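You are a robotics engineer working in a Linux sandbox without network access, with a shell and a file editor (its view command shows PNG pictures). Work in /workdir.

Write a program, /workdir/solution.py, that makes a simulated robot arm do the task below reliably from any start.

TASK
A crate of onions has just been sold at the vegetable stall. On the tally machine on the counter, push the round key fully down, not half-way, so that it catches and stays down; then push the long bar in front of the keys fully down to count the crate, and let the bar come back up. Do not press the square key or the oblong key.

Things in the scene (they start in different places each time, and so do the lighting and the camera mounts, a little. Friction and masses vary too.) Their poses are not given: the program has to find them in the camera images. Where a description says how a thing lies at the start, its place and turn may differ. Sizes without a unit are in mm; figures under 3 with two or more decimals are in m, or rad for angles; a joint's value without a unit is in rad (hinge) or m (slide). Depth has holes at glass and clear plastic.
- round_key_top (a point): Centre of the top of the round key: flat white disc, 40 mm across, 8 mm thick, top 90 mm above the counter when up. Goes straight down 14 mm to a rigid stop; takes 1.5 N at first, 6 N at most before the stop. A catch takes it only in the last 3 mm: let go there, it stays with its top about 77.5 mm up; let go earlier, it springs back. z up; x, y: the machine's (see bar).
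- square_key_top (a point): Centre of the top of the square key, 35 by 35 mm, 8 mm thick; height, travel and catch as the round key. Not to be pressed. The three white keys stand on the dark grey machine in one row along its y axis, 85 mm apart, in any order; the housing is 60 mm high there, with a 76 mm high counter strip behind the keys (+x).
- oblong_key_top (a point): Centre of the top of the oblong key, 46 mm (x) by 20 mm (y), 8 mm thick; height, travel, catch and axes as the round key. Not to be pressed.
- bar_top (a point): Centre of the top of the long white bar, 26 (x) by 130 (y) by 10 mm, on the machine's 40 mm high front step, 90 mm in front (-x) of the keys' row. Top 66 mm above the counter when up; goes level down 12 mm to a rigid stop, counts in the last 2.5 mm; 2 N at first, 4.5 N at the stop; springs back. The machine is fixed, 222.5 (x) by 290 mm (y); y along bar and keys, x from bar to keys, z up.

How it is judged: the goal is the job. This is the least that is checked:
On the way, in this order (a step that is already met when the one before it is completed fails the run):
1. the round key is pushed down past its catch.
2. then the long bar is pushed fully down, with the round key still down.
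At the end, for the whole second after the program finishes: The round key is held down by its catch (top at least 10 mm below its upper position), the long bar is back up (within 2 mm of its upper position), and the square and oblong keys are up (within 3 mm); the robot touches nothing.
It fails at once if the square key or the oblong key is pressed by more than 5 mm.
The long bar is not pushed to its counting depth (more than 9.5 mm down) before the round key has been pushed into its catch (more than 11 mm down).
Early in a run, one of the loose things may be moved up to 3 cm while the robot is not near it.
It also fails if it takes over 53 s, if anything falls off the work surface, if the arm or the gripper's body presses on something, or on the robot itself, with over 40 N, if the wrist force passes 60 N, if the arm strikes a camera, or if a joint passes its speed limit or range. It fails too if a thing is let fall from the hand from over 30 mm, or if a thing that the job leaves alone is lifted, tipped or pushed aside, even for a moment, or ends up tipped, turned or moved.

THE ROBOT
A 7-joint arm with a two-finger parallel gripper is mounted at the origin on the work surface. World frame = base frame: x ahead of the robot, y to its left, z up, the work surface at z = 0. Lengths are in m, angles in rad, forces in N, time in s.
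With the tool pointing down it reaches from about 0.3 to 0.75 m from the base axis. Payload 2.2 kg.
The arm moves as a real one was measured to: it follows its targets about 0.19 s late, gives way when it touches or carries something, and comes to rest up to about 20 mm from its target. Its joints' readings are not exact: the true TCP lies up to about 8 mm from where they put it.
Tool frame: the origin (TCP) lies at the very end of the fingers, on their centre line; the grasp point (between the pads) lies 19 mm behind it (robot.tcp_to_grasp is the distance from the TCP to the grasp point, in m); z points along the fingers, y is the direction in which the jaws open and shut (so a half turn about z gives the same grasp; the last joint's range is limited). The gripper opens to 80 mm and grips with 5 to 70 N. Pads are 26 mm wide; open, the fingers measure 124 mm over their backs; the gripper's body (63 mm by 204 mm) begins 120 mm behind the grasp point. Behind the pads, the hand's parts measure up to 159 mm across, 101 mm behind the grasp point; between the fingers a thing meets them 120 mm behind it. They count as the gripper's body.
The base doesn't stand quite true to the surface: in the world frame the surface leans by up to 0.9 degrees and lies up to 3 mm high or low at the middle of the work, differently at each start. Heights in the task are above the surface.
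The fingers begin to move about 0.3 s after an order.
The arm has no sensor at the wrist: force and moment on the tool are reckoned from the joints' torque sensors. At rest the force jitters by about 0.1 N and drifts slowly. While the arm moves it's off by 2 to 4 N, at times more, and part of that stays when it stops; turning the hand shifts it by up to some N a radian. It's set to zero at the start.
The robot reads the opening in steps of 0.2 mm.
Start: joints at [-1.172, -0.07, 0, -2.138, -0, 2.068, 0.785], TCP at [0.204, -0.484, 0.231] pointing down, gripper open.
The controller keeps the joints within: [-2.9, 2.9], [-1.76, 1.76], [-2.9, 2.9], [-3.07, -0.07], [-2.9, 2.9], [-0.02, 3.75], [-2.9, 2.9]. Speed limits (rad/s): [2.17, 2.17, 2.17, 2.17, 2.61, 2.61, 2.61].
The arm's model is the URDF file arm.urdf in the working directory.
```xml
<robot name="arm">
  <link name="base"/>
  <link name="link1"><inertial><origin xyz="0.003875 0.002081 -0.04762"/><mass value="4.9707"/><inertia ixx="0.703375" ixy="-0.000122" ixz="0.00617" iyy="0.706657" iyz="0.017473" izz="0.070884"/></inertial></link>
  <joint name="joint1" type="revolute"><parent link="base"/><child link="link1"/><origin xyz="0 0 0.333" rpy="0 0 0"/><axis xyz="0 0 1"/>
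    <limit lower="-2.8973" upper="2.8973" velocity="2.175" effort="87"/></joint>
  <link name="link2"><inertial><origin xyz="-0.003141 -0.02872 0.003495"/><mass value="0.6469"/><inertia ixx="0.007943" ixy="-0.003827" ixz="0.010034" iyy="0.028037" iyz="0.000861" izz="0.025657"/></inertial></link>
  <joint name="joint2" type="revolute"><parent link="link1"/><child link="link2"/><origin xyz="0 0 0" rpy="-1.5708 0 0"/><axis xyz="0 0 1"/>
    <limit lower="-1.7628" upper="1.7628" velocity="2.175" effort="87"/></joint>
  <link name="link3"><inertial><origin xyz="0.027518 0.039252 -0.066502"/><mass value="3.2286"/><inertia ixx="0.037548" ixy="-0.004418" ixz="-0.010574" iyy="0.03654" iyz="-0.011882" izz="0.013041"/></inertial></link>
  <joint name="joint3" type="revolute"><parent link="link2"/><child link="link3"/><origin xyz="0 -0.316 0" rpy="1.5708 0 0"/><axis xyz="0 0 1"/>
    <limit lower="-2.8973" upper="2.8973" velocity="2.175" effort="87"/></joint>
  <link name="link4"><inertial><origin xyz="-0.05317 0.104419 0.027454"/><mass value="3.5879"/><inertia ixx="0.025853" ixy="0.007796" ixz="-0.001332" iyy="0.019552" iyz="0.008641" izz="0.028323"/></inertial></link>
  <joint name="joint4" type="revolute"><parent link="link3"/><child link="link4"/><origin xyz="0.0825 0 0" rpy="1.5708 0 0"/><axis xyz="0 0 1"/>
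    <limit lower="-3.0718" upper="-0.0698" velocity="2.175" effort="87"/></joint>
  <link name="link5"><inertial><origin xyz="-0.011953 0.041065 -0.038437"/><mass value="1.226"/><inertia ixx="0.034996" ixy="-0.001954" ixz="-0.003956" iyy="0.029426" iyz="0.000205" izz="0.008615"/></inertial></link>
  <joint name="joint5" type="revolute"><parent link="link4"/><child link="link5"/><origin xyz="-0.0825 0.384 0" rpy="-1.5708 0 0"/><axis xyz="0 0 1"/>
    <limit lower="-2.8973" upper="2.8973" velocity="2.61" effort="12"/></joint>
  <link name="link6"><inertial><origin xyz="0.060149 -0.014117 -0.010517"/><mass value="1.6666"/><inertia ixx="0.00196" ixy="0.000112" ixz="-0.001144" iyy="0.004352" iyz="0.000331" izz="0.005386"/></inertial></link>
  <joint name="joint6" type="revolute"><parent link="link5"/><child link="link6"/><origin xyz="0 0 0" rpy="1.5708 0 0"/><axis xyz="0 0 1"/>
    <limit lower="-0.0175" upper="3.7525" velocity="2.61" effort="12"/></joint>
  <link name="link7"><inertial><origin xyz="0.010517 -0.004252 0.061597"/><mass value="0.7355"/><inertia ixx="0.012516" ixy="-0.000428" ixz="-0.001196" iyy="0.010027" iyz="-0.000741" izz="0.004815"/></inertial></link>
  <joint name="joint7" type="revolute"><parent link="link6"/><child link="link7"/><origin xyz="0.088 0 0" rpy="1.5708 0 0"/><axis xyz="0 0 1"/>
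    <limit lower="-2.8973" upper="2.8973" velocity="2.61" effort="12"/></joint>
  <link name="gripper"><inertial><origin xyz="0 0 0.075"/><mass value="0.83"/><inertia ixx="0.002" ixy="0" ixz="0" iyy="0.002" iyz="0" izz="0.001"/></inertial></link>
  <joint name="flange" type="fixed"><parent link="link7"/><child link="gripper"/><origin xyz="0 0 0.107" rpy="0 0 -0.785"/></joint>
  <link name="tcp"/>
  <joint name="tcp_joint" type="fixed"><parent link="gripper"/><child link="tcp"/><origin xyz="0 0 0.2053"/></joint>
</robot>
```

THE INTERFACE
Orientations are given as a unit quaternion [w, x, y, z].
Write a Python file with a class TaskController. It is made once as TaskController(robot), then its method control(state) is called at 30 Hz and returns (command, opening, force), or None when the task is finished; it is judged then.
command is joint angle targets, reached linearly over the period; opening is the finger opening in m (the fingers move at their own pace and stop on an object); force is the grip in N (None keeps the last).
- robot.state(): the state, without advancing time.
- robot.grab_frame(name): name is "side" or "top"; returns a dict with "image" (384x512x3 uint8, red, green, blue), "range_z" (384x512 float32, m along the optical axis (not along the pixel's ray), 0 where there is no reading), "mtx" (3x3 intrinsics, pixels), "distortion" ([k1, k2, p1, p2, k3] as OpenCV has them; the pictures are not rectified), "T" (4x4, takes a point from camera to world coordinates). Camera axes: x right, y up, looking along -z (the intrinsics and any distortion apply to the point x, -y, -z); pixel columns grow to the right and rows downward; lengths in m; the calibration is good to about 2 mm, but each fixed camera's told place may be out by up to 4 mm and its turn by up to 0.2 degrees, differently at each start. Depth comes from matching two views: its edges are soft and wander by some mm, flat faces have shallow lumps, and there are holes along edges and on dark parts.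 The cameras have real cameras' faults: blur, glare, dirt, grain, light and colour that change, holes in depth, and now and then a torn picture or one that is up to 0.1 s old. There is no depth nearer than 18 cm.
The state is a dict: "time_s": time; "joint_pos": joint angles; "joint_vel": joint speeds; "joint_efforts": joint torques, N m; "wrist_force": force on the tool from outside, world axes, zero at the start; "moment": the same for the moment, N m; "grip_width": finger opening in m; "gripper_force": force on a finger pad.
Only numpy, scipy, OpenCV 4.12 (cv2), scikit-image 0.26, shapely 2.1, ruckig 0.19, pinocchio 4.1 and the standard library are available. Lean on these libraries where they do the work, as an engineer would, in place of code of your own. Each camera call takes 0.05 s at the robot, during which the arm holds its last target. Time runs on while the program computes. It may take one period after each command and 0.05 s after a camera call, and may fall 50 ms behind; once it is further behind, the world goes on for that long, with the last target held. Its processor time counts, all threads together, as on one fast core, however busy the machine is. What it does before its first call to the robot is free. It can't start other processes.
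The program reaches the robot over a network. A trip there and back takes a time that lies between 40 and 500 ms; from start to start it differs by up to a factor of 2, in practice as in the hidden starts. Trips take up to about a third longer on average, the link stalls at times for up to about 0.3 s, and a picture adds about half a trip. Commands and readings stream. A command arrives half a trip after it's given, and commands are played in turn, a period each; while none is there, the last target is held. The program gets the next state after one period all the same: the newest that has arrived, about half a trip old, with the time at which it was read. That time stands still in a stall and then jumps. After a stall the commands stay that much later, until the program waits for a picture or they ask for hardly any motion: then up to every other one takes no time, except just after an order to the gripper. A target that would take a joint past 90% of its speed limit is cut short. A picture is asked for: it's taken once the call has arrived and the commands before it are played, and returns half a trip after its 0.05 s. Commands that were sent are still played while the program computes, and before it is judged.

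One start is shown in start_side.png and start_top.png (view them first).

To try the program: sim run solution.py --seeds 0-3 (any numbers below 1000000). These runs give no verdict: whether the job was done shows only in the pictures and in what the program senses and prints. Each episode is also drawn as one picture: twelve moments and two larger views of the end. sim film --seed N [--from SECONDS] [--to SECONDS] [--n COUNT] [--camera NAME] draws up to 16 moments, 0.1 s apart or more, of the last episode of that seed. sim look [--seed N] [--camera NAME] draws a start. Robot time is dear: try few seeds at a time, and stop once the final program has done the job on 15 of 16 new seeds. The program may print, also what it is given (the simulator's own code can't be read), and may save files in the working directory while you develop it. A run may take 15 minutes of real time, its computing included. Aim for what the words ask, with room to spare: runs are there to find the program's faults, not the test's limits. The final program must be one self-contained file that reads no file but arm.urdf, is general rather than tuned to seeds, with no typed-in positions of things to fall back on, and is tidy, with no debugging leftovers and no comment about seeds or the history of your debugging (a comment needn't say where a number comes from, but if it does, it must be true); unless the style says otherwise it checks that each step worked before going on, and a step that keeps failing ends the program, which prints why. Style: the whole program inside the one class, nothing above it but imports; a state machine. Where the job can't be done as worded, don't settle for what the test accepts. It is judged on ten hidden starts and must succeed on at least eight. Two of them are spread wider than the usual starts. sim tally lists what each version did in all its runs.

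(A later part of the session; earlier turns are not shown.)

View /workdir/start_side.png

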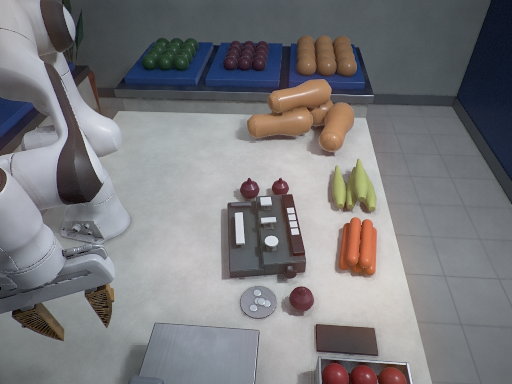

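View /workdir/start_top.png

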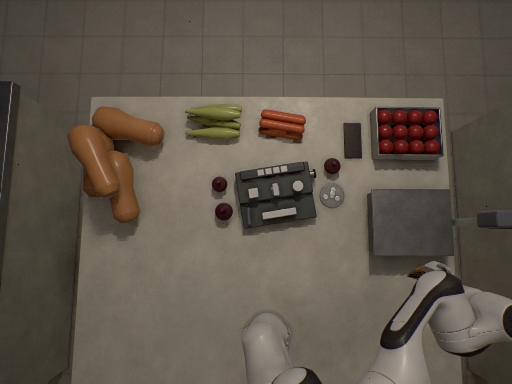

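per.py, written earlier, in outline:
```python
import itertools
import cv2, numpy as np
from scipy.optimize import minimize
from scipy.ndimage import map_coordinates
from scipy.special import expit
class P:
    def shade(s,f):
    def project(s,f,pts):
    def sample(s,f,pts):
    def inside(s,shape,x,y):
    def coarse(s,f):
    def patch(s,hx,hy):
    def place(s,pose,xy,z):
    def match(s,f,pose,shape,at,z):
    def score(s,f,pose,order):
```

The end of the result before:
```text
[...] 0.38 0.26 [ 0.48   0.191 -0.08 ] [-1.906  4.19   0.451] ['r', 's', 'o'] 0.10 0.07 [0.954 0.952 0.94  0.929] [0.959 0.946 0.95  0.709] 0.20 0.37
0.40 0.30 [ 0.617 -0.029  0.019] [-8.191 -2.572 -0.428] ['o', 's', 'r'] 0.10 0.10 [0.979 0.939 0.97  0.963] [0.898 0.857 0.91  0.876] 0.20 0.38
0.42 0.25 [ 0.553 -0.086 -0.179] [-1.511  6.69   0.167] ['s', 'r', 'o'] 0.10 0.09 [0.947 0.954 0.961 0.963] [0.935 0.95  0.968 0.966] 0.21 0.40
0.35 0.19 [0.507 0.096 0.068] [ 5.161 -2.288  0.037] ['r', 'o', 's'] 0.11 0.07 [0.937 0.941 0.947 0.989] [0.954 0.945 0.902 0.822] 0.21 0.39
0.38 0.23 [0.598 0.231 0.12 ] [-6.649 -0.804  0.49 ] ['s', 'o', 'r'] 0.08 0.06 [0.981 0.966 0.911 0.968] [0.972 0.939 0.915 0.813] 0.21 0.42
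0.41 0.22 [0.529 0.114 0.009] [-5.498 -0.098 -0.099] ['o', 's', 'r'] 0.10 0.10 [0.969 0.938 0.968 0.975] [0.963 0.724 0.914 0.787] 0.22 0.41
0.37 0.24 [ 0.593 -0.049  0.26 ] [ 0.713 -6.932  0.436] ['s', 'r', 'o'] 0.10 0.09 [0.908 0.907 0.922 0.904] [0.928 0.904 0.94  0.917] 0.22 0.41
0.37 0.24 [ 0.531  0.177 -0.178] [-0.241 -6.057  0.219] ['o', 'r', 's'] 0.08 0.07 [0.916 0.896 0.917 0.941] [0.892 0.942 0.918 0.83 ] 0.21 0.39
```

```bash
cd /workdir; cat > exp.py <<'E'
import pickle,time,pinocchio as pin
from ruckig import Ruckig,InputParameter,Trajectory
E
sed '/^if __name__/,$d' per.py >> exp.py; cat >> exp.py <<'E'
class TaskController(P):
    def __init__(s,robot):
        s.r=robot; s.m=pin.buildModelFromUrdf("arm.urdf"); s.d=s.m.createData(); s.id=s.m.getFrameId("tcp")
        s.log=[]; s.fr=[]; s.g=s.run(); s.tag=''; s.bias=np.zeros(3)
    def fk(s,q):
        pin.framesForwardKinematics(s.m,s.d,q); return s.d.oMf[s.id].copy()
    def ik(s,p,yaw):
        R=pin.rpy.rpyToMatrix(np.pi,0,yaw); q=s.q.copy()
        for _ in range(4):
            M=s.fk(q); e=np.r_[p-M.translation,pin.log3(R@M.rotation.T)]
            J=pin.computeFrameJacobian(s.m,s.d,q,s.id,pin.LOCAL_WORLD_ALIGNED)[:,[0,1,3,4,5,6]]
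            q[[0,1,3,4,5,6]]+=np.linalg.solve(J.T@J+1e-5*np.eye(6),J.T@e)
        return q
    def control(s,st):
        s.st=st
        s.M=s.fk(np.array(st["joint_pos"])); s.p=s.M.translation
        try: next(s.g)
        except StopIteration:
            pickle.dump((s.log,s.fr,s.info),open(f'/workdir/data/e{time.time_ns()}.pkl','wb')); return None
        s.q=s.ik(s.ref[:3]+s.bias,s.ref[3])
        s.log.append(dict(st,ref=s.ref.copy(),bias=s.bias.copy(),p=s.p.copy(),R=s.M.rotation.copy(),tag=s.tag,q=s.q.copy()))
        return s.q,0.0,30.
    def move(s,goal,v=.3):
        i=InputParameter(4); i.current_position=list(s.ref); i.target_position=list(goal)
        i.max_velocity=[v,v,v,1]; i.max_acceleration=[.5,.5,.5,2]; i.max_jerk=[2,2,2,8]
        t=Trajectory(4); Ruckig(4).calculate(i,t)
        for k in np.arange(1,t.duration*30+1):
            s.ref=np.array(t.at_time(min(k/30,t.duration))[0]); yield
    def wait(s,t,gain=0,ax=np.ones(3)):
        for _ in range(int(t*30)):
            s.bias+=gain/30*(s.ref[:3]-s.p)*ax; yield
    def grab(s):
        for c in("top","side"): s.fr.append((s.tag,c,s.r.grab_frame(c),np.array(s.st["joint_pos"])))
    def run(s):
        s.q=np.array(s.st["joint_pos"]); s.ref=np.r_[s.p,np.arctan2(s.M.rotation[1,0],s.M.rotation[0,0])]
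        yield
        s.grab(); fr=[x[2] for x in s.fr]
        for f in fr: f["shade"]=s.shade(f)
        pose,a,b=s.coarse(fr[0]); pose=s.refine(fr[0],pose,["square"]*3)
        perms=list(itertools.permutations(["round","square","oblong"]))
        o=max(perms,key=lambda o:sum(s.score(fr[0],pose,o)))
        pt=s.refine(fr[0],pose,o); ps=s.refine(fr[1],pt,o); pose=pt+(ps-pt)*[.5,.25,.5]
        s.info=(pt,ps,pose,o)
        key=s.place(pose,np.array([[0,(o.index("round")-1)*.085]]),.09)[0]; bar=s.place(pose,np.array([[-.09,0]]),.066)[0]
        for n,t in(("key",key),("bar",bar)):
            s.tag=n+"move"
            yield from s.move([*t[:2],.15,pose[2]])
            yield from s.move([*t[:2],t[2]+.03,pose[2]],.1)
            s.tag=n+"wait"; yield from s.wait(.8)
            s.tag=n+"int"; yield from s.wait(2.5,.9)
            s.grab(); yield
            s.tag=n+"press"; f0=s.st["wrist_force"][2]
            while s.st["wrist_force"][2]-f0<13 and s.ref[2]>t[2]-.06:
                s.ref[2]-=.012/30; yield from s.wait(.034,.7,np.array([1,1,0]))
            s.tag=n+"hold"; yield from s.wait(1.2)
            s.grab(); yield
            s.tag=n+"up"
            yield from s.move([*t[:2],.15,pose[2]],.08)
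        yield from s.wait(.8); s.grab()
E
sim run exp.py --seeds 0-1
cat > plot.py <<'E'
import pickle,glob,sys,numpy as np,cv2
def plot(t,ys,W=1800,H=230,title=''):
    im=np.full((H,W,3),255,np.uint8); lo=np.min(ys); hi=np.max(ys)+1e-9
    st=10**np.floor(np.log10((hi-lo)/2)); st*= 2 if (hi-lo)/st>10 else 1
    for v in np.arange(np.ceil(lo/st)*st,hi,st):
        y=int(H-10-(v-lo)/(hi-lo)*(H-20)); cv2.line(im,(0,y),(W,y),(220,)*3); cv2.putText(im,f"{v:g}",(0,y),0,.4,(0,0,0))
    for v in range(int(t[0])+1,int(t[-1])+1):
        x=int((v-t[0])/(t[-1]-t[0])*W); cv2.line(im,(x,0),(x,H),(230,)*3); cv2.putText(im,str(v),(x,H-1),0,.35,(0,0,0))
    for y,c in zip(ys,[(0,0,255),(0,160,0),(255,0,0),(0,0,0)]):
        cv2.polylines(im,[np.c_[(t-t[0])/(t[-1]-t[0])*W,H-10-(y-lo)/(hi-lo)*(H-20)].astype(np.int32)],False,c,1,cv2.LINE_AA)
    cv2.putText(im,title,(60,15),0,.5,(0,0,0)); return im
ims=[]
for p in sorted(glob.glob('data/e*.pkl'))[-int(sys.argv[1]):]:
    L=pickle.load(open(p,'rb'))[0]; g=lambda k:np.array([l[k] for l in L]); t=g('time_s')
    ims+=[plot(t,np.clip([g('p')[:,2],g('ref')[:,2],g('ref')[:,2]+g('bias')[:,2]],0,.16)*1e3,title='z meas, ref, cmd'),plot(t,np.clip((g('p')-g('ref')[:,:3])[:,:2].T*1e3,-15,15),title='xy err'),plot(t,g('wrist_force').T,title='F')]
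cv2.imwrite('v.png',np.vstack(ims))
E
python plot.py 2
```

View /workdir/v.png

```text
seed 0: ran (34.77 s, 0.36 s of it while the program computed)
  peaks (forces smoothed over 0.04 s; joint_speed as a share of its limit): {'wrist_N': 20.18, 'joint_speed': 0.37}
seed 1: ran (37.53 s, 0.36 s of it while the program computed)
  peaks (forces smoothed over 0.04 s; joint_speed as a share of its limit): {'wrist_N': 18.41, 'joint_speed': 0.38}
seed 0 drawn, picture: /workdir/pics/film_18_0.png
seed 1 drawn, picture: /workdir/pics/film_18_1.png
2 run
```

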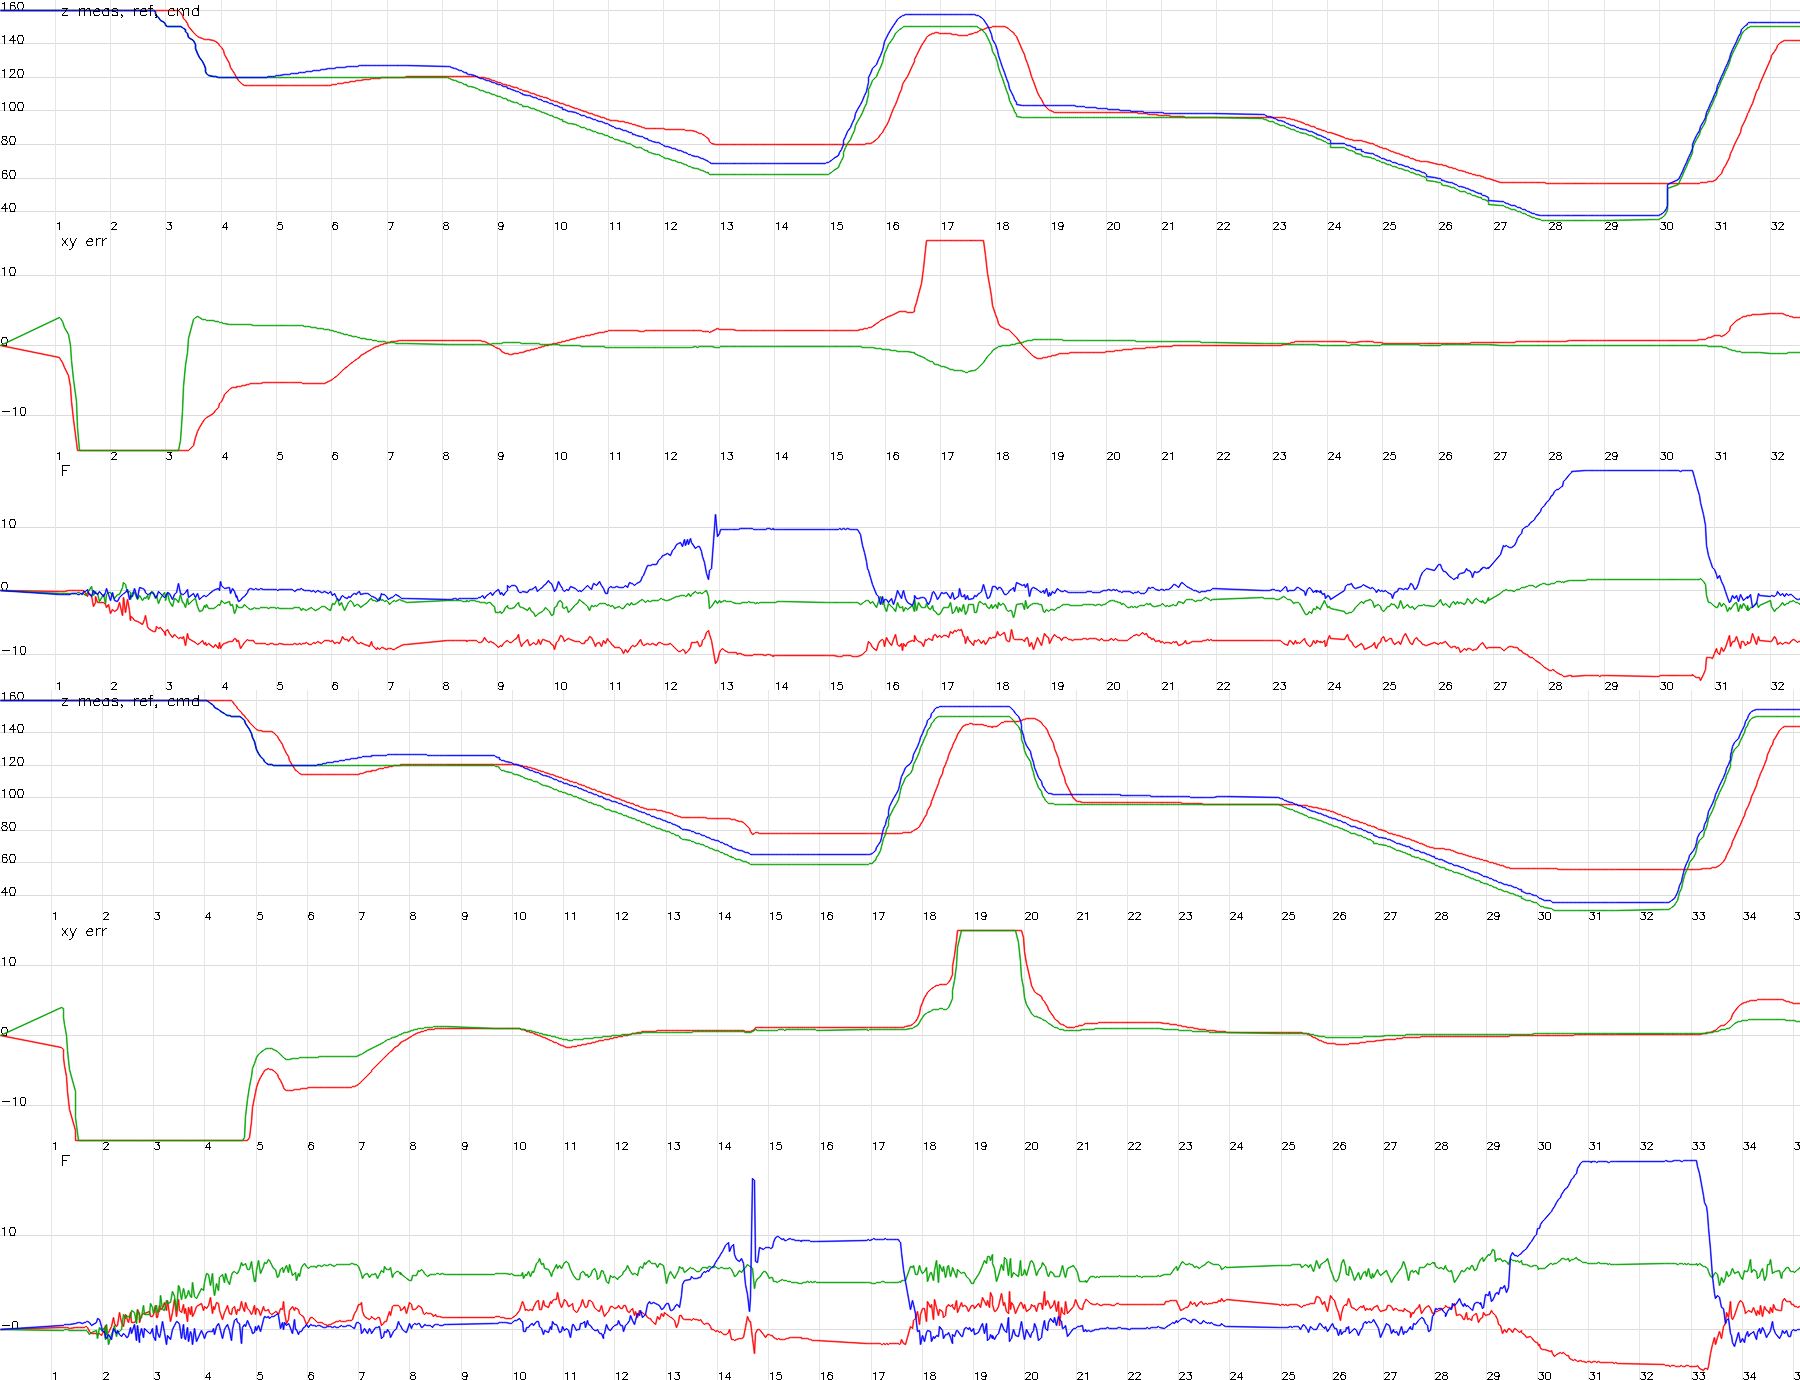

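```bash
cd /workdir; cat > v2.py <<'E'
import pickle,glob,sys,numpy as np,cv2,pinocchio as pin
from per import P
s=P(); m=pin.buildModelFromUrdf("arm.urdf"); d=m.createData()
rows=[]
for p in sorted(glob.glob('data/e*.pkl'))[-2:]:
    L,fr,info=pickle.load(open(p,'rb')); row=[]
    for tag,c,f,q in fr[2:]:
        if c!='side': continue
        pin.framesForwardKinematics(m,d,q); t=d.oMf[m.getFrameId('tcp')].translation
        uv=s.project(f,t[None])[0]; u,v=uv.astype(int)
        im=cv2.resize(f['image'][v-45:v+35,u-32:u+32,::-1],None,fx=6,fy=6,interpolation=cv2.INTER_CUBIC)
        cv2.circle(im,tuple(((uv-[u-32,v-45]+.5)*6).astype(int)),3,(0,255,0),-1); row.append(im)
    rows.append(np.hstack(row))
cv2.imwrite('w.png',np.vstack(rows))
E
python v2.py
```

View /workdir/w.png

View /workdir/pics/film_18_0.png

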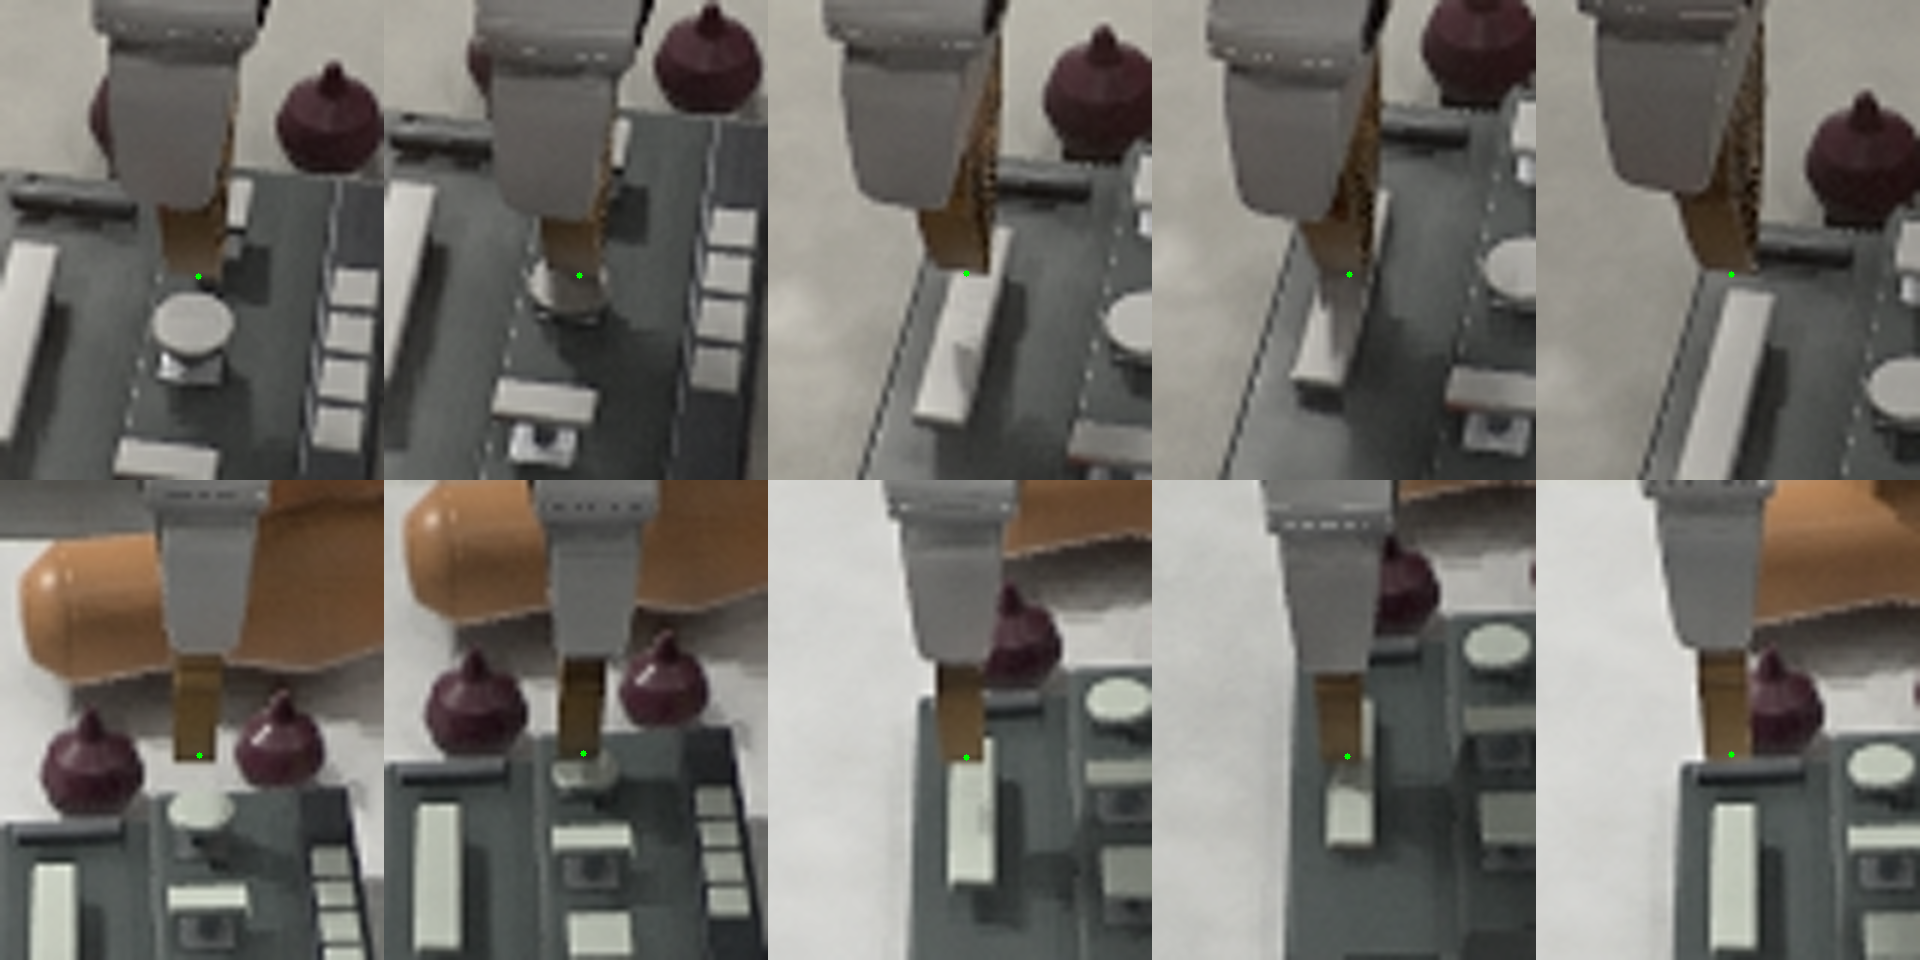

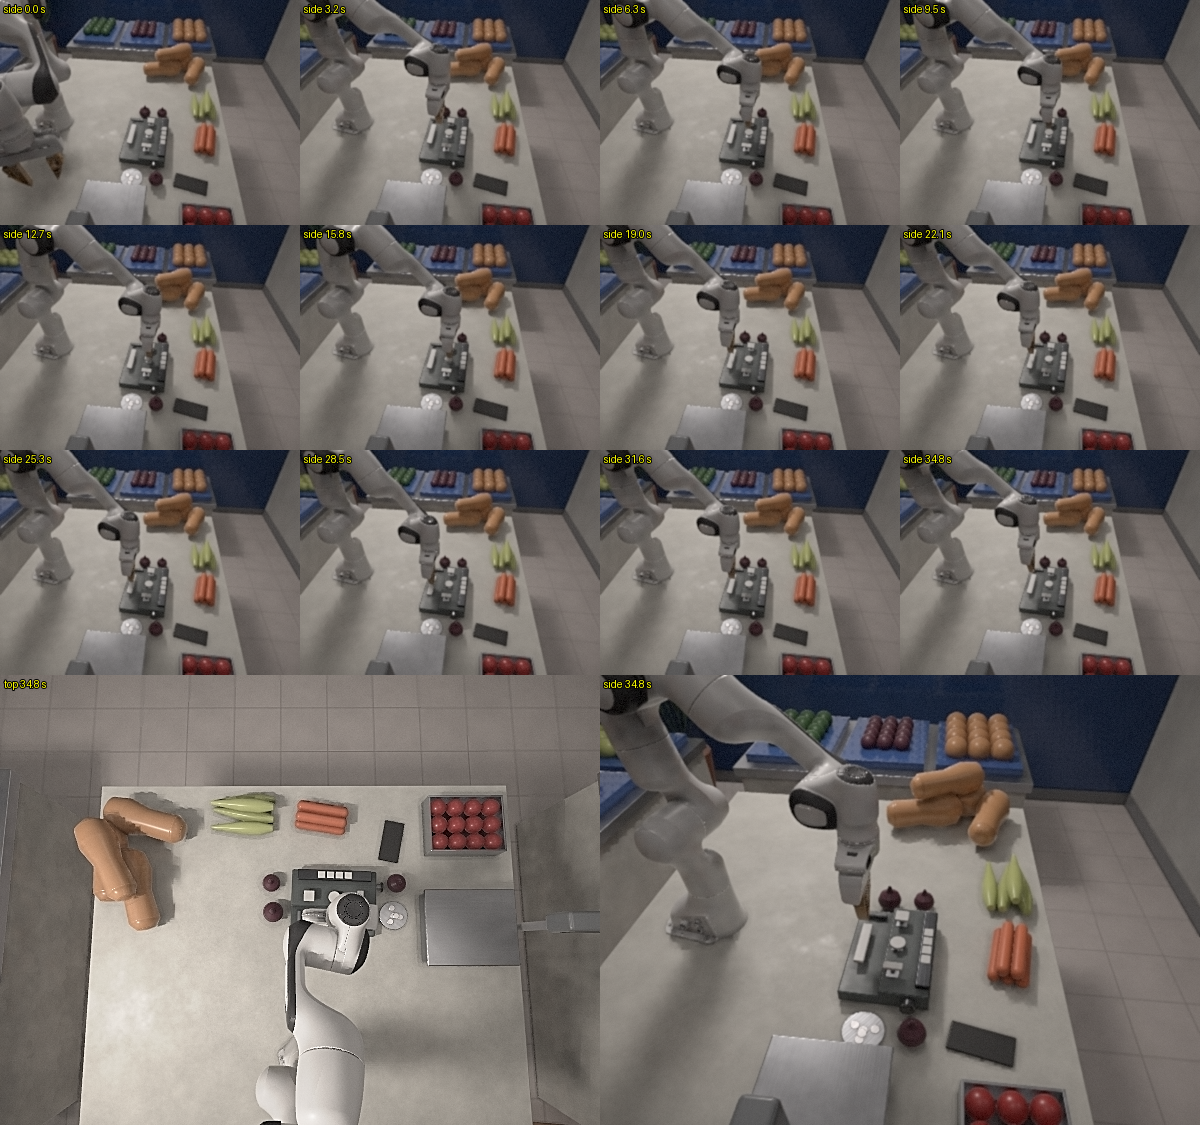

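```bash
cd /workdir; cat > solution.py <<'E'
import itertools
from collections import deque

import cv2
import numpy as np
import pinocchio as pin
from ruckig import InputParameter, Ruckig, Trajectory
from scipy.ndimage import map_coordinates
from scipy.optimize import minimize
from scipy.special import expit


class TaskController:
    """Latches the round key of the tally machine, then presses and releases its bar.

    States: locate, then for the key and the bar in turn
    approach -> align -> press -> hold -> retreat -> inspect, and at last done.
    Each state is a method that runs once a period and returns the next state, or None to stay.

    The fingers press shut, with the width of their pads across the bar.
    A machine pose is (x, y, yaw) of the middle key; a tool pose is (x, y, z, yaw), pointing down.
    """

    PERIOD = 1 / 30

    # The machine, in m.
    KEYS = ("round", "square", "oblong")
    HALF_SIZE = {"round": (0.020, 0.020), "square": (0.0175, 0.0175),
                 "oblong": (0.023, 0.010), "bar": (0.013, 0.065)}
    TOP = {"round": 0.090, "square": 0.090, "oblong": 0.090, "bar": 0.066}
    STOP = {"round": 0.076, "bar": 0.054}
    KEY_SLOTS = ((0.0, -0.085), (0.0, 0.0), (0.0, 0.085))
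    BAR_SLOT = (-0.090, 0.0)

    # Vision.
    SEARCH_X, SEARCH_Y, SEARCH_CELL = (0.15, 0.90), (-0.60, 0.60), 0.004
    CANDIDATES = 4
    MIN_FIT = 0.70              # mean correlation of the four parts with their outlines
    MIN_PART_FIT = 0.50
    MIN_ORDER_MARGIN = 0.03     # lead over the best order that has the round key elsewhere
    MAX_DISAGREEMENT = 0.025
    SIDE_WEIGHT = np.array([0.5, 0.3, 0.5])     # the side camera looks along y at a slant
    SEEN_DOWN = 0.006           # about half a stroke
    MAX_PICTURES = 4

    # Motion.
    CLEAR_HEIGHT = 0.23         # the hand then hides no part from the side camera
    LIFT_HEIGHT = 0.16
    HOVER = 0.030
    FAST, SLOW = 0.30, 0.12
    TRIM_GAIN, MAX_TRIM = 0.8, 0.035
    ALIGNED = np.array([0.002, 0.002, 0.005])
    ALIGN_TIMEOUT = 5.0
    MAX_JOINT_STEP = 1.5 * PERIOD
    IK_JOINTS = [0, 1, 3, 4, 5, 6]
    GRIP, SHUT = 20.0, 0.005

    # Pressing.
    TOUCH_SPEED, LOADED_SPEED = 0.016, 0.009
    TOUCH_FORCE, LOADED_FORCE = 3.0, 9.0
    STOP_FORCE = 14.0           # well over the parts' 6 N plus the error of the force reading
    RETRY_EXTRA_FORCE = 4.0
    ABORT_FORCE = 38.0
    MAX_OVERDRIVE = 0.050
    KEY_STOP_TOLERANCE = 0.014  # covers the errors of the joint readings and of the counter's height
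    BAR_STOP_TOLERANCE = 0.007  # measured from the key's stop, where those errors mostly cancel
    HOLD_TIME = 0.7
    MAX_PRESSES = 2

    def __init__(self, robot):
        self.robot = robot
        self.model = pin.buildModelFromUrdf("arm.urdf")
        self.data = self.model.createData()
        self.tcp_frame = self.model.getFrameId("tcp")
        self.outlines = {part: self._outline(part) for part in self.HALF_SIZE}

        self.state = self._locate
        self.ticks = 0              # periods spent in the present state
        self.pictures = 0           # pictures tried in the present state
        self.failure = None

        self.reading = None
        self.stale_ticks = 0
        self.tcp = None
        self.positions = deque(maxlen=9)
        self.forces = deque(maxlen=7)

        self.joints = None
        self.target = None
        self.path = deque()
        self.trim = np.zeros(3)     # added to the target to cancel the arm's offset at rest

        self.machine = None
        self.slots = None           # part -> its place on the machine
        self.side_pose = None       # the machine's pose as the side camera sees it
        self.seen_tops = {}         # part -> its height in the side camera at the start

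        self.part = "round"
        self.presses = 0
        self.free_force = 0.0
        self.height_error = 0.0     # felt minus nominal height of the key's stop
        self.felt_stop = False

    def control(self, state):
        self._sense(state)
        following = self._guard() or self.state()
        self.ticks += 1
        if following:
            self.state, self.ticks, self.pictures = following, 0, 0
        if self.state == self._done:
            return self._done()
        if self.path:
            self.target = self.path.popleft()
        self.joints = self._solve_ik(self.target[:3] + self.trim, self.target[3])
        return self.joints.copy(), 0.0, self.GRIP

    # ------------------------------------------------------------------ states

    def _locate(self):
        """Finds the machine and the order of its keys while the arm is out of the way."""
        self.pictures += 1
        if self._find_machine(self._picture("top"), self._picture("side")):
            self._plan(self._above("round", self.CLEAR_HEIGHT), self.FAST)
            return self._start_approach()
        if self.pictures >= self.MAX_PICTURES:
            self.failure = "the machine and its round key could not be made out in the pictures"
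            return self._done
        return None

    def _approach(self):
        return None if self.path else self._align

    def _align(self):
        """Trims out the arm's offset until the shut fingers hover over the part."""
        error = self.target[:3] - self.tcp
        if self._at_rest() or self._elapsed() > 1.0:
            self._add_trim(error)
        shut = self.reading["grip_width"] < self.SHUT
        late = self._elapsed() > self.ALIGN_TIMEOUT
        if shut and self._at_rest() and np.all(abs(error) < self.ALIGNED * (2.5 if late else 1)):
            self.free_force = np.median(self.forces)
            self.presses += 1
            self.felt_stop = False
            return self._press
        if self._elapsed() > self.ALIGN_TIMEOUT + 2.0:
            return self._give_up(f"the hand did not settle over the {self._name()}" if shut
                                 else "the fingers did not shut")
        return None

    def _press(self):
        """Moves down until the force shows a rigid stop."""
        load = self._load()
        if load > self.STOP_FORCE + self.RETRY_EXTRA_FORCE * (self.presses - 1):
            return self._hold
        if self.target[2] < self.STOP[self.part] + self.height_error - self.MAX_OVERDRIVE:
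            return self._hold
        if load < self.TOUCH_FORCE and self.tcp[2] > self.TOP[self.part] + self.height_error:
            self._add_trim((self.target[:3] - self.tcp) * [1, 1, 0])
        if self._link_alive():
            speed = self.TOUCH_SPEED if load < self.LOADED_FORCE else self.LOADED_SPEED
            self.target[2] -= speed * self.PERIOD
        return None

    def _hold(self):
        """Stays on the stop, and checks that it is firm and lies at the right height."""
        if self._elapsed() < self.HOLD_TIME or not (self._at_rest() or self._elapsed() > 2.0):
            return None
        load, error = self._load(), self.tcp[2] - self.STOP[self.part] - self.height_error
        tolerance = self.KEY_STOP_TOLERANCE if self.part == "round" else self.BAR_STOP_TOLERANCE
        self.felt_stop = load > self.LOADED_FORCE and abs(error) < tolerance
        print(f"{self._name()}: {load:.1f} N, {error * 1000:+.1f} mm from its expected stop")
        if self.part == "bar" and error < -tolerance:
            return self._give_up("the fingers went past the bar; another press might count twice")
        if self.part == "round" and self.felt_stop:
            self.height_error += error
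        self._plan(self._above(self.part, self.LIFT_HEIGHT), self.SLOW)
        self._plan(self._above("bar", self.CLEAR_HEIGHT), self.FAST)
        return self._retreat

    def _retreat(self):
        if self.path:
            self.ticks = 0
        elif self.tcp[2] > self.CLEAR_HEIGHT - 0.035:
            return self._inspect
        elif self._elapsed() > 3.0:
            self.failure = "the hand did not rise clear of the machine"
            return self._done
        return None

    def _inspect(self):
        """Checks in the side camera that the round key is down and all else is up."""
        self.pictures += 1
        drops = self._measure_drops(self._picture("side"))
        wrong = [part for part, drop in drops.items() if (drop > self.SEEN_DOWN) != (part == "round")]
        if (wrong or "round" not in drops) and self.pictures < self.MAX_PICTURES:
            return None
        print("seen down, mm:", ", ".join(f"{part} {drop * 1000:.1f}" for part, drop in drops.items()))
        if "round" not in drops:
            print("the camera cannot make out the round key; going by touch alone")

        if self.part == "round":
            latched = "round" not in wrong if "round" in drops else self.felt_stop
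            if not latched:
                return self._retry("the round key does not stay down")
            self.part, self.presses = "bar", 0
            return self._start_approach()
        if not self.felt_stop:
            return self._retry("the bar does not reach its stop")
        if wrong:
            self.failure = f"not in the right position at the end: {', '.join(wrong)}"
        return self._done

    def _withdraw(self):
        """Lets the hand rise after a failure."""
        return None if self.path else self._done

    def _done(self):
        print(f"Failed: {self.failure}." if self.failure else "Round key latched, crate counted.")

    # ------------------------------------------------------------- transitions

    def _start_approach(self):
        self._plan(self._above(self.part, self.LIFT_HEIGHT), self.FAST)
        self._plan(self._above(self.part, self.TOP[self.part] + self.height_error + self.HOVER), self.SLOW)
        return self._approach

    def _retry(self, reason):
        if self.presses >= self.MAX_PRESSES:
            return self._give_up(reason)
        print(f"{reason}; pressing again")
        return self._start_approach()

    def _give_up(self, reason):
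        self.failure = reason
        self.path.clear()
        self._plan([*self.target[:2], self.CLEAR_HEIGHT, self.target[3]], self.SLOW)
        return self._withdraw

    def _guard(self):
        pushed = np.linalg.norm(self.reading["wrist_force"]) > self.ABORT_FORCE
        if pushed and self.state in (self._approach, self._align, self._press):
            return self._give_up(f"unexpected force on the way to the {self._name()}")
        return None

    def _name(self):
        return "round key" if self.part == "round" else "bar"

    def _elapsed(self):
        return self.ticks * self.PERIOD

    # ----------------------------------------------------------------- sensing

    def _sense(self, state):
        fresh = self.reading is None or state["time_s"] > self.reading["time_s"]
        self.stale_ticks = 0 if fresh else self.stale_ticks + 1
        self.reading = state
        joints = np.array(state["joint_pos"], dtype=float)
        tool = self._forward(joints)
        self.tcp = tool.translation
        if fresh:
            self.positions.append(self.tcp)
            self.forces.append(state["wrist_force"][2])
        if self.joints is None:
            self.joints = joints
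            self.target = np.append(self.tcp, np.arctan2(tool.rotation[1, 0], tool.rotation[0, 0]))

    def _link_alive(self):
        return self.stale_ticks < 3

    def _at_rest(self):
        return np.ptp(self.positions, axis=0).max() < 0.001

    def _load(self):
        """Upward force on the fingers; the median drops the spike as the key snaps through."""
        return np.median(self.forces) - self.free_force

    # ------------------------------------------------------------------ motion

    def _above(self, part, height):
        """Tool pose over a part, at whichever of the two equal hand turns is the smaller."""
        x, y, _ = self._to_world(self.machine, np.array(self.slots[part]), 0.0)
        return np.array([x, y, height, (self.machine[2] + np.pi / 2) % np.pi - np.pi / 2])

    def _plan(self, goal, speed):
        """Appends a smooth move to the path."""
        move = InputParameter(4)
        move.current_position = list(self.path[-1] if self.path else self.target)
        move.target_position = list(goal)
        move.max_velocity = [speed] * 3 + [1.0]
        move.max_acceleration = [0.6] * 3 + [2.0]
        move.max_jerk = [4.0] * 3 + [10.0]
        trajectory = Trajectory(4)
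        Ruckig(4).calculate(move, trajectory)
        for t in np.arange(0.0, trajectory.duration, self.PERIOD) + self.PERIOD:
            self.path.append(np.array(trajectory.at_time(min(t, trajectory.duration))[0]))

    def _add_trim(self, error):
        if self._link_alive():
            self.trim = np.clip(self.trim + self.TRIM_GAIN * self.PERIOD * error, -self.MAX_TRIM, self.MAX_TRIM)

    def _forward(self, joints):
        pin.framesForwardKinematics(self.model, self.data, joints)
        return self.data.oMf[self.tcp_frame].copy()

    def _solve_ik(self, position, yaw):
        """Damped least squares from the last command, with the third joint left where it is."""
        rotation = pin.rpy.rpyToMatrix(np.pi, 0.0, yaw)
        joints = self.joints.copy()
        for _ in range(3):
            tool = self._forward(joints)
            error = np.append(position - tool.translation, pin.log3(rotation @ tool.rotation.T))
            jacobian = pin.computeFrameJacobian(self.model, self.data, joints, self.tcp_frame,
                                                pin.LOCAL_WORLD_ALIGNED)[:, self.IK_JOINTS]
            joints[self.IK_JOINTS] += np.linalg.solve(jacobian.T @ jacobian + 1e-4 * np.eye(6), jacobian.T @ error)
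        step = np.clip(joints - self.joints, -self.MAX_JOINT_STEP, self.MAX_JOINT_STEP)
        return np.clip(self.joints + step, self.model.lowerPositionLimit + 0.05, self.model.upperPositionLimit - 0.05)

    # ------------------------------------------------------------------ vision

    def _picture(self, camera):
        frame = dict(self.robot.grab_frame(camera))
        frame["shade"] = np.log(frame["image"].astype(np.float32).mean(axis=2) + 10.0)
        return frame

    def _find_machine(self, top, side):
        """Fits the machine in both pictures and stores the result; False if it is in doubt."""
        orders = [dict(zip(order, self.KEY_SLOTS), bar=self.BAR_SLOT) for order in itertools.permutations(self.KEYS)]
        for frame in (top, side):
            for guess in self._search(frame):
                guess = self._refine(frame, guess, orders[0])
                slots = max(orders, key=lambda order: sum(self._fits(frame, guess, order)))
                if not self._fits_well(frame, guess, slots):
                    continue
                top_pose, side_pose = (self._fit_near(view, guess, slots) for view in (top, side))
                views = [(view, pose) for view, pose in ((top, top_pose), (side, side_pose)) if pose is not None]
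                scores = [sum(sum(self._fits(*view, order)) for view in views) for order in orders]
                slots = orders[np.argmax(scores)]
                rival = max(score for score, order in zip(scores, orders) if order["round"] != slots["round"])
                if max(scores) - rival >= self.MIN_ORDER_MARGIN:
                    self._store_machine(slots, top_pose, side_pose, side)
                    return True
        return False

    def _store_machine(self, slots, top_pose, side_pose, side):
        self.slots, self.side_pose = slots, side_pose
        if top_pose is None or side_pose is None:
            self.machine = side_pose if top_pose is None else top_pose
        else:
            self.machine = top_pose + self.SIDE_WEIGHT * (side_pose - top_pose)
        self.seen_tops = self._measure_tops(side)
        x, y, yaw = self.machine
        print(f"machine at ({x:.3f}, {y:.3f}), turned {np.degrees(yaw):.0f} deg;",
              "keys along its y:", ", ".join(part for part in slots if part != "bar"))

    def _search(self, frame):
        """Rough machine poses, best first: a bright bar and three bright keys on a dark ground."""
        cell = self.SEARCH_CELL
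        grid = np.dstack(np.meshgrid(np.arange(*self.SEARCH_X, cell), np.arange(*self.SEARCH_Y, cell), indexing="ij"))
        layers = []
        for part, slots in (("square", self.KEY_SLOTS), ("bar", [self.BAR_SLOT])):
            plan = self._sample(frame, np.dstack([grid, np.full(grid.shape[:2], self.TOP[part])]))
            plan -= cv2.GaussianBlur(plan, (0, 0), 6)
            plan /= np.sqrt(cv2.GaussianBlur(plan * plan, (0, 0), 6)) + 0.03
            layers.append((plan, part, slots))

        span = np.arange(-36, 37) * cell
        window = np.dstack(np.meshgrid(span, span, indexing="ij"))
        peaks = []
        for yaw in np.radians(np.arange(-180, 180, 6)):
            local = window @ self._turn(yaw)
            response = 0.0
            for plan, part, slots in layers:
                depth = np.max([self._depth_inside(part, local - slot) for slot in slots], axis=0)
                face, ground = depth > 0, (depth < -0.004) & (depth > -0.018)
                response += cv2.filter2D(plan, -1, (face / face.sum() - ground / ground.sum()).astype(np.float32))
            peak = np.unravel_index(response.argmax(), response.shape)
            peaks.append((response[peak], np.append(grid[peak], yaw)))

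        guesses = []
        for _, pose in sorted(peaks, key=lambda peak: -peak[0]):
            if all(np.linalg.norm(pose[:2] - other[:2]) > 0.02 for other in guesses):
                guesses.append(pose)
        return guesses[:self.CANDIDATES]

    def _fit_near(self, frame, guess, slots):
        """The machine's pose in one picture, or None if it does not show there."""
        pose = self._refine(frame, guess, slots)
        near = np.linalg.norm(pose[:2] - guess[:2]) < self.MAX_DISAGREEMENT
        return pose if near and self._fits_well(frame, pose, slots) else None

    def _refine(self, frame, guess, slots):
        unit = np.array([0.001, 0.001, 0.01])
        result = minimize(lambda step: -np.mean(self._fits(frame, guess + step * unit, slots)), np.zeros(3),
                          method="Nelder-Mead",
                          options={"initial_simplex": np.vstack([np.zeros(3), 4 * np.eye(3)]),
                                   "xatol": 0.2, "fatol": 1e-3, "maxfev": 100})
        return guess + result.x * unit

    def _fits_well(self, frame, pose, slots):
        fits = self._fits(frame, pose, slots)
        return np.mean(fits) > self.MIN_FIT and np.sort(fits)[1] > self.MIN_PART_FIT

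    def _fits(self, frame, pose, slots):
        return [self._fit(frame, pose, part, slot, self.TOP[part]) for part, slot in slots.items()]

    def _fit(self, frame, pose, part, slot, height):
        """Correlation of the picture with a part's top face at the given place and height."""
        points, template = self.outlines[part]
        shade = self._sample(frame, self._to_world(pose, points + slot, height))
        shade -= shade.mean()
        return float(template @ shade / (np.linalg.norm(shade) + 1e-6))

    def _measure_tops(self, side):
        """Height of each part that can be made out in a side picture."""
        tops = {}
        if self.side_pose is not None:
            for part, slot in self.slots.items():
                heights = self.TOP[part] + np.arange(-0.020, 0.0085, 0.0005)
                fits = [self._fit(side, self.side_pose, part, slot, height) for height in heights]
                if max(fits) > self.MIN_PART_FIT:
                    tops[part] = heights[np.argmax(fits)]
        return tops

    def _measure_drops(self, side):
        """How far each visible part lies below where it was seen at the start."""
        return {part: self.seen_tops.get(part, self.TOP[part]) - top for part, top in self._measure_tops(side).items()}

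    def _outline(self, part):
        """Points in and around a part's top face, and their normalised expected brightness."""
        half_x, half_y = (0.022, 0.074) if part == "bar" else (0.030, 0.026)
        points = np.dstack(np.meshgrid(np.arange(-half_x, half_x + 1e-6, 0.002),
                                       np.arange(-half_y, half_y + 1e-6, 0.002))).reshape(-1, 2)
        template = expit(self._depth_inside(part, points) / 0.0012)
        template -= template.mean()
        return points, template / np.linalg.norm(template)

    def _depth_inside(self, part, points):
        """How far points lie inside the edge of a part's top face; negative outside."""
        if part == "round":
            return self.HALF_SIZE[part][0] - np.linalg.norm(points, axis=-1)
        return np.min(self.HALF_SIZE[part] - abs(points), axis=-1)

    def _to_world(self, pose, points, height):
        flat = points @ self._turn(pose[2]).T + pose[:2]
        return np.insert(flat, 2, height, axis=-1)

    @staticmethod
    def _turn(yaw):
        return np.array([[np.cos(yaw), -np.sin(yaw)], [np.sin(yaw), np.cos(yaw)]])

    @staticmethod
    def _sample(frame, points):
        """The picture's shade at world points."""
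        in_camera = (points.reshape(-1, 3) - frame["T"][:3, 3]) @ frame["T"][:3, :3] * [1, -1, -1]
        pixels = cv2.projectPoints(in_camera, np.zeros(3), np.zeros(3), frame["mtx"], frame["distortion"])[0]
        shade = map_coordinates(frame["shade"], pixels[:, 0, ::-1].T, order=1, mode="nearest")
        return shade.reshape(points.shape[:-1])
E
cat > off.py <<'E'
import pickle,glob,time,numpy as np,cv2,io,contextlib
from solution import TaskController as T
cv2.setNumThreads(1)
rng=np.random.default_rng(0)
class R:
    def grab_frame(s,c): return s.f[c]
def run(fs):
    r=R(); r.f=fs; c=T(r); t=time.time()
    with contextlib.redirect_stdout(io.StringIO()): ok=c._find_machine(c._picture('top'),c._picture('side'))
    return c,ok,time.time()-t
def spoil(f,m,mode):
    f=dict(f); im=f['image'].astype(np.float32)
    p=np.r_[m[:2]+rng.uniform(-.08,.08,2),.09]; q=(p-f['T'][:3,3])@f['T'][:3,:3]*[1,-1,-1]; uv=(f['mtx']@q/q[2])[:2]
    U,V=np.meshgrid(np.arange(512),np.arange(384))
    if mode=='smudge':
        a=(.85*np.exp(-((U-uv[0])**2+(V-uv[1])**2)/2/25**2))[...,None]; im=im*(1-a)+a*rng.choice([60,140,250])
    if mode=='blur': im=cv2.GaussianBlur(im,(0,0),1.3)
    if mode=='tear': im[int(uv[1]):]=np.roll(im[int(uv[1]):],rng.choice([-12,-5,5,12]),1)
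    f['image']=np.clip(im+rng.normal(0,4,im.shape),0,255).astype(np.uint8); return f
for p in sorted(glob.glob('data/f*.pkl')):
    fs=dict(pickle.load(open(p,'rb'))[:2]); c,ok,t=run(fs); out=f"{ok} {t:.2f}s {np.round(c.machine,3)} {[round((c.seen_tops.get(k,np.nan)-c.TOP[k])*1e3,1).item() for k in c.slots]}"
    for mode in('smudge','blur','tear'):
        d,ok,t=run({k:spoil(f,c.machine,mode) if mode!='tear' or k=='top' else f for k,f in fs.items()})
        out+=f" | {mode} "+(f"{np.linalg.norm(d._above('round',0)[:2]-c._above('round',0)[:2])*1e3:.1f}mm{'' if d.side_pose is not None else ' noside'}" if ok else f'none {t:.1f}s')
    print(out)
for p in sorted(glob.glob('data/e*.pkl')):
    L,fr,info=pickle.load(open(p,'rb')); c,ok,t=run({x[1]:x[2] for x in fr[:2]})
    c.robot.f={'side':fr[-1][2]}; print(c._measure_drops(c._picture('side')))
E
OMP_NUM_THREADS=1 python off.py
```

```text
True 0.61s [ 0.523 -0.095 -0.043] [-0.5, 0.0, 0.0, 1.0] | smudge 0.1mm | blur 0.5mm | tear 13.0mm
True 0.57s [0.56  0.202 0.086] [0.0, 0.0, -1.0, 0.5] | smudge 0.2mm | blur 0.5mm | tear 42.2mm noside
True 0.60s [ 0.54  -0.018 -0.283] [-1.0, 0.0, 0.5, -0.5] | smudge 0.1mm | blur 0.6mm | tear 45.7mm noside
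True 0.62s [0.532 0.165 0.011] [-0.5, 0.0, 2.0, -0.5] | smudge 0.1mm | blur 0.3mm | tear 0.4mm
True 0.61s [0.511 0.114 0.268] [-0.5, 0.5, 0.0, 1.0] | smudge 0.0mm | blur 0.3mm | tear 13.4mm
True 0.60s [ 0.595 -0.097  0.252] [2.0, 1.0, -1.0, -0.5] | smudge 0.5mm | blur 0.9mm | tear 46.5mm noside
True 0.59s [0.564 0.044 0.194] [-0.5, 0.0, 0.0, 1.0] | smudge 0.2mm | blur 0.6mm | tear 44.4mm noside
True 0.65s [0.603 0.098 0.034] [2.0, 0.5, -1.5, -1.0] | smudge 0.3mm | blur 0.4mm | tear 0.1mm
True 0.58s [ 0.479  0.193 -0.077] [-1.0, 0.5, 0.5, -1.0] | smudge 0.1mm | blur 0.9mm | tear 13.2mm
True 0.64s [ 0.613 -0.029  0.015] [1.0, 0.0, -1.5, 1.0] | smudge 0.3mm | blur 0.4mm | tear 0.5mm
True 0.63s [ 0.552 -0.084 -0.177] [-0.5, -0.5, 0.0, 1.5] | smudge 0.1mm | blur 0.7mm | tear 13.3mm
True 0.65s [0.51  0.096 0.069] [1.5, 0.0, -1.5, -1.5] | smudge 0.3mm | blur 1.0mm | tear 0.1mm
True 0.59s [0.594 0.231 0.123] [1.5, 0.5, -2.5, -1.5] | smudge 0.4mm | blur 0.6mm | tear 13.2mm
True 0.64s [0.526 0.114 0.008] [0.0, 0.0, 0.0, 0.5] | smudge 0.2mm | blur 0.5mm | tear 13.4mm
True 0.68s [ 0.594 -0.051  0.264] [1.5, 1.0, -1.0, 0.0] | smudge 0.2mm | blur 1.1mm | tear 43.6mm noside
True 0.66s [ 0.531  0.175 -0.177] [0.0, 0.0, -0.5, 0.0] | smudge 0.4mm | blur 0.5mm | tear 0.7mm
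{'oblong': np.float64(-0.0005000000000000004), 'round': np.float64(0.01200000000000001), 'square': np.float64(0.0005000000000000004), 'bar': np.float64(-0.0005000000000000004)}
{'square': np.float64(0.0005000000000000004), 'oblong': np.float64(0.0), 'round': np.float64(0.01200000000000001), 'bar': np.float64(0.0)}
```

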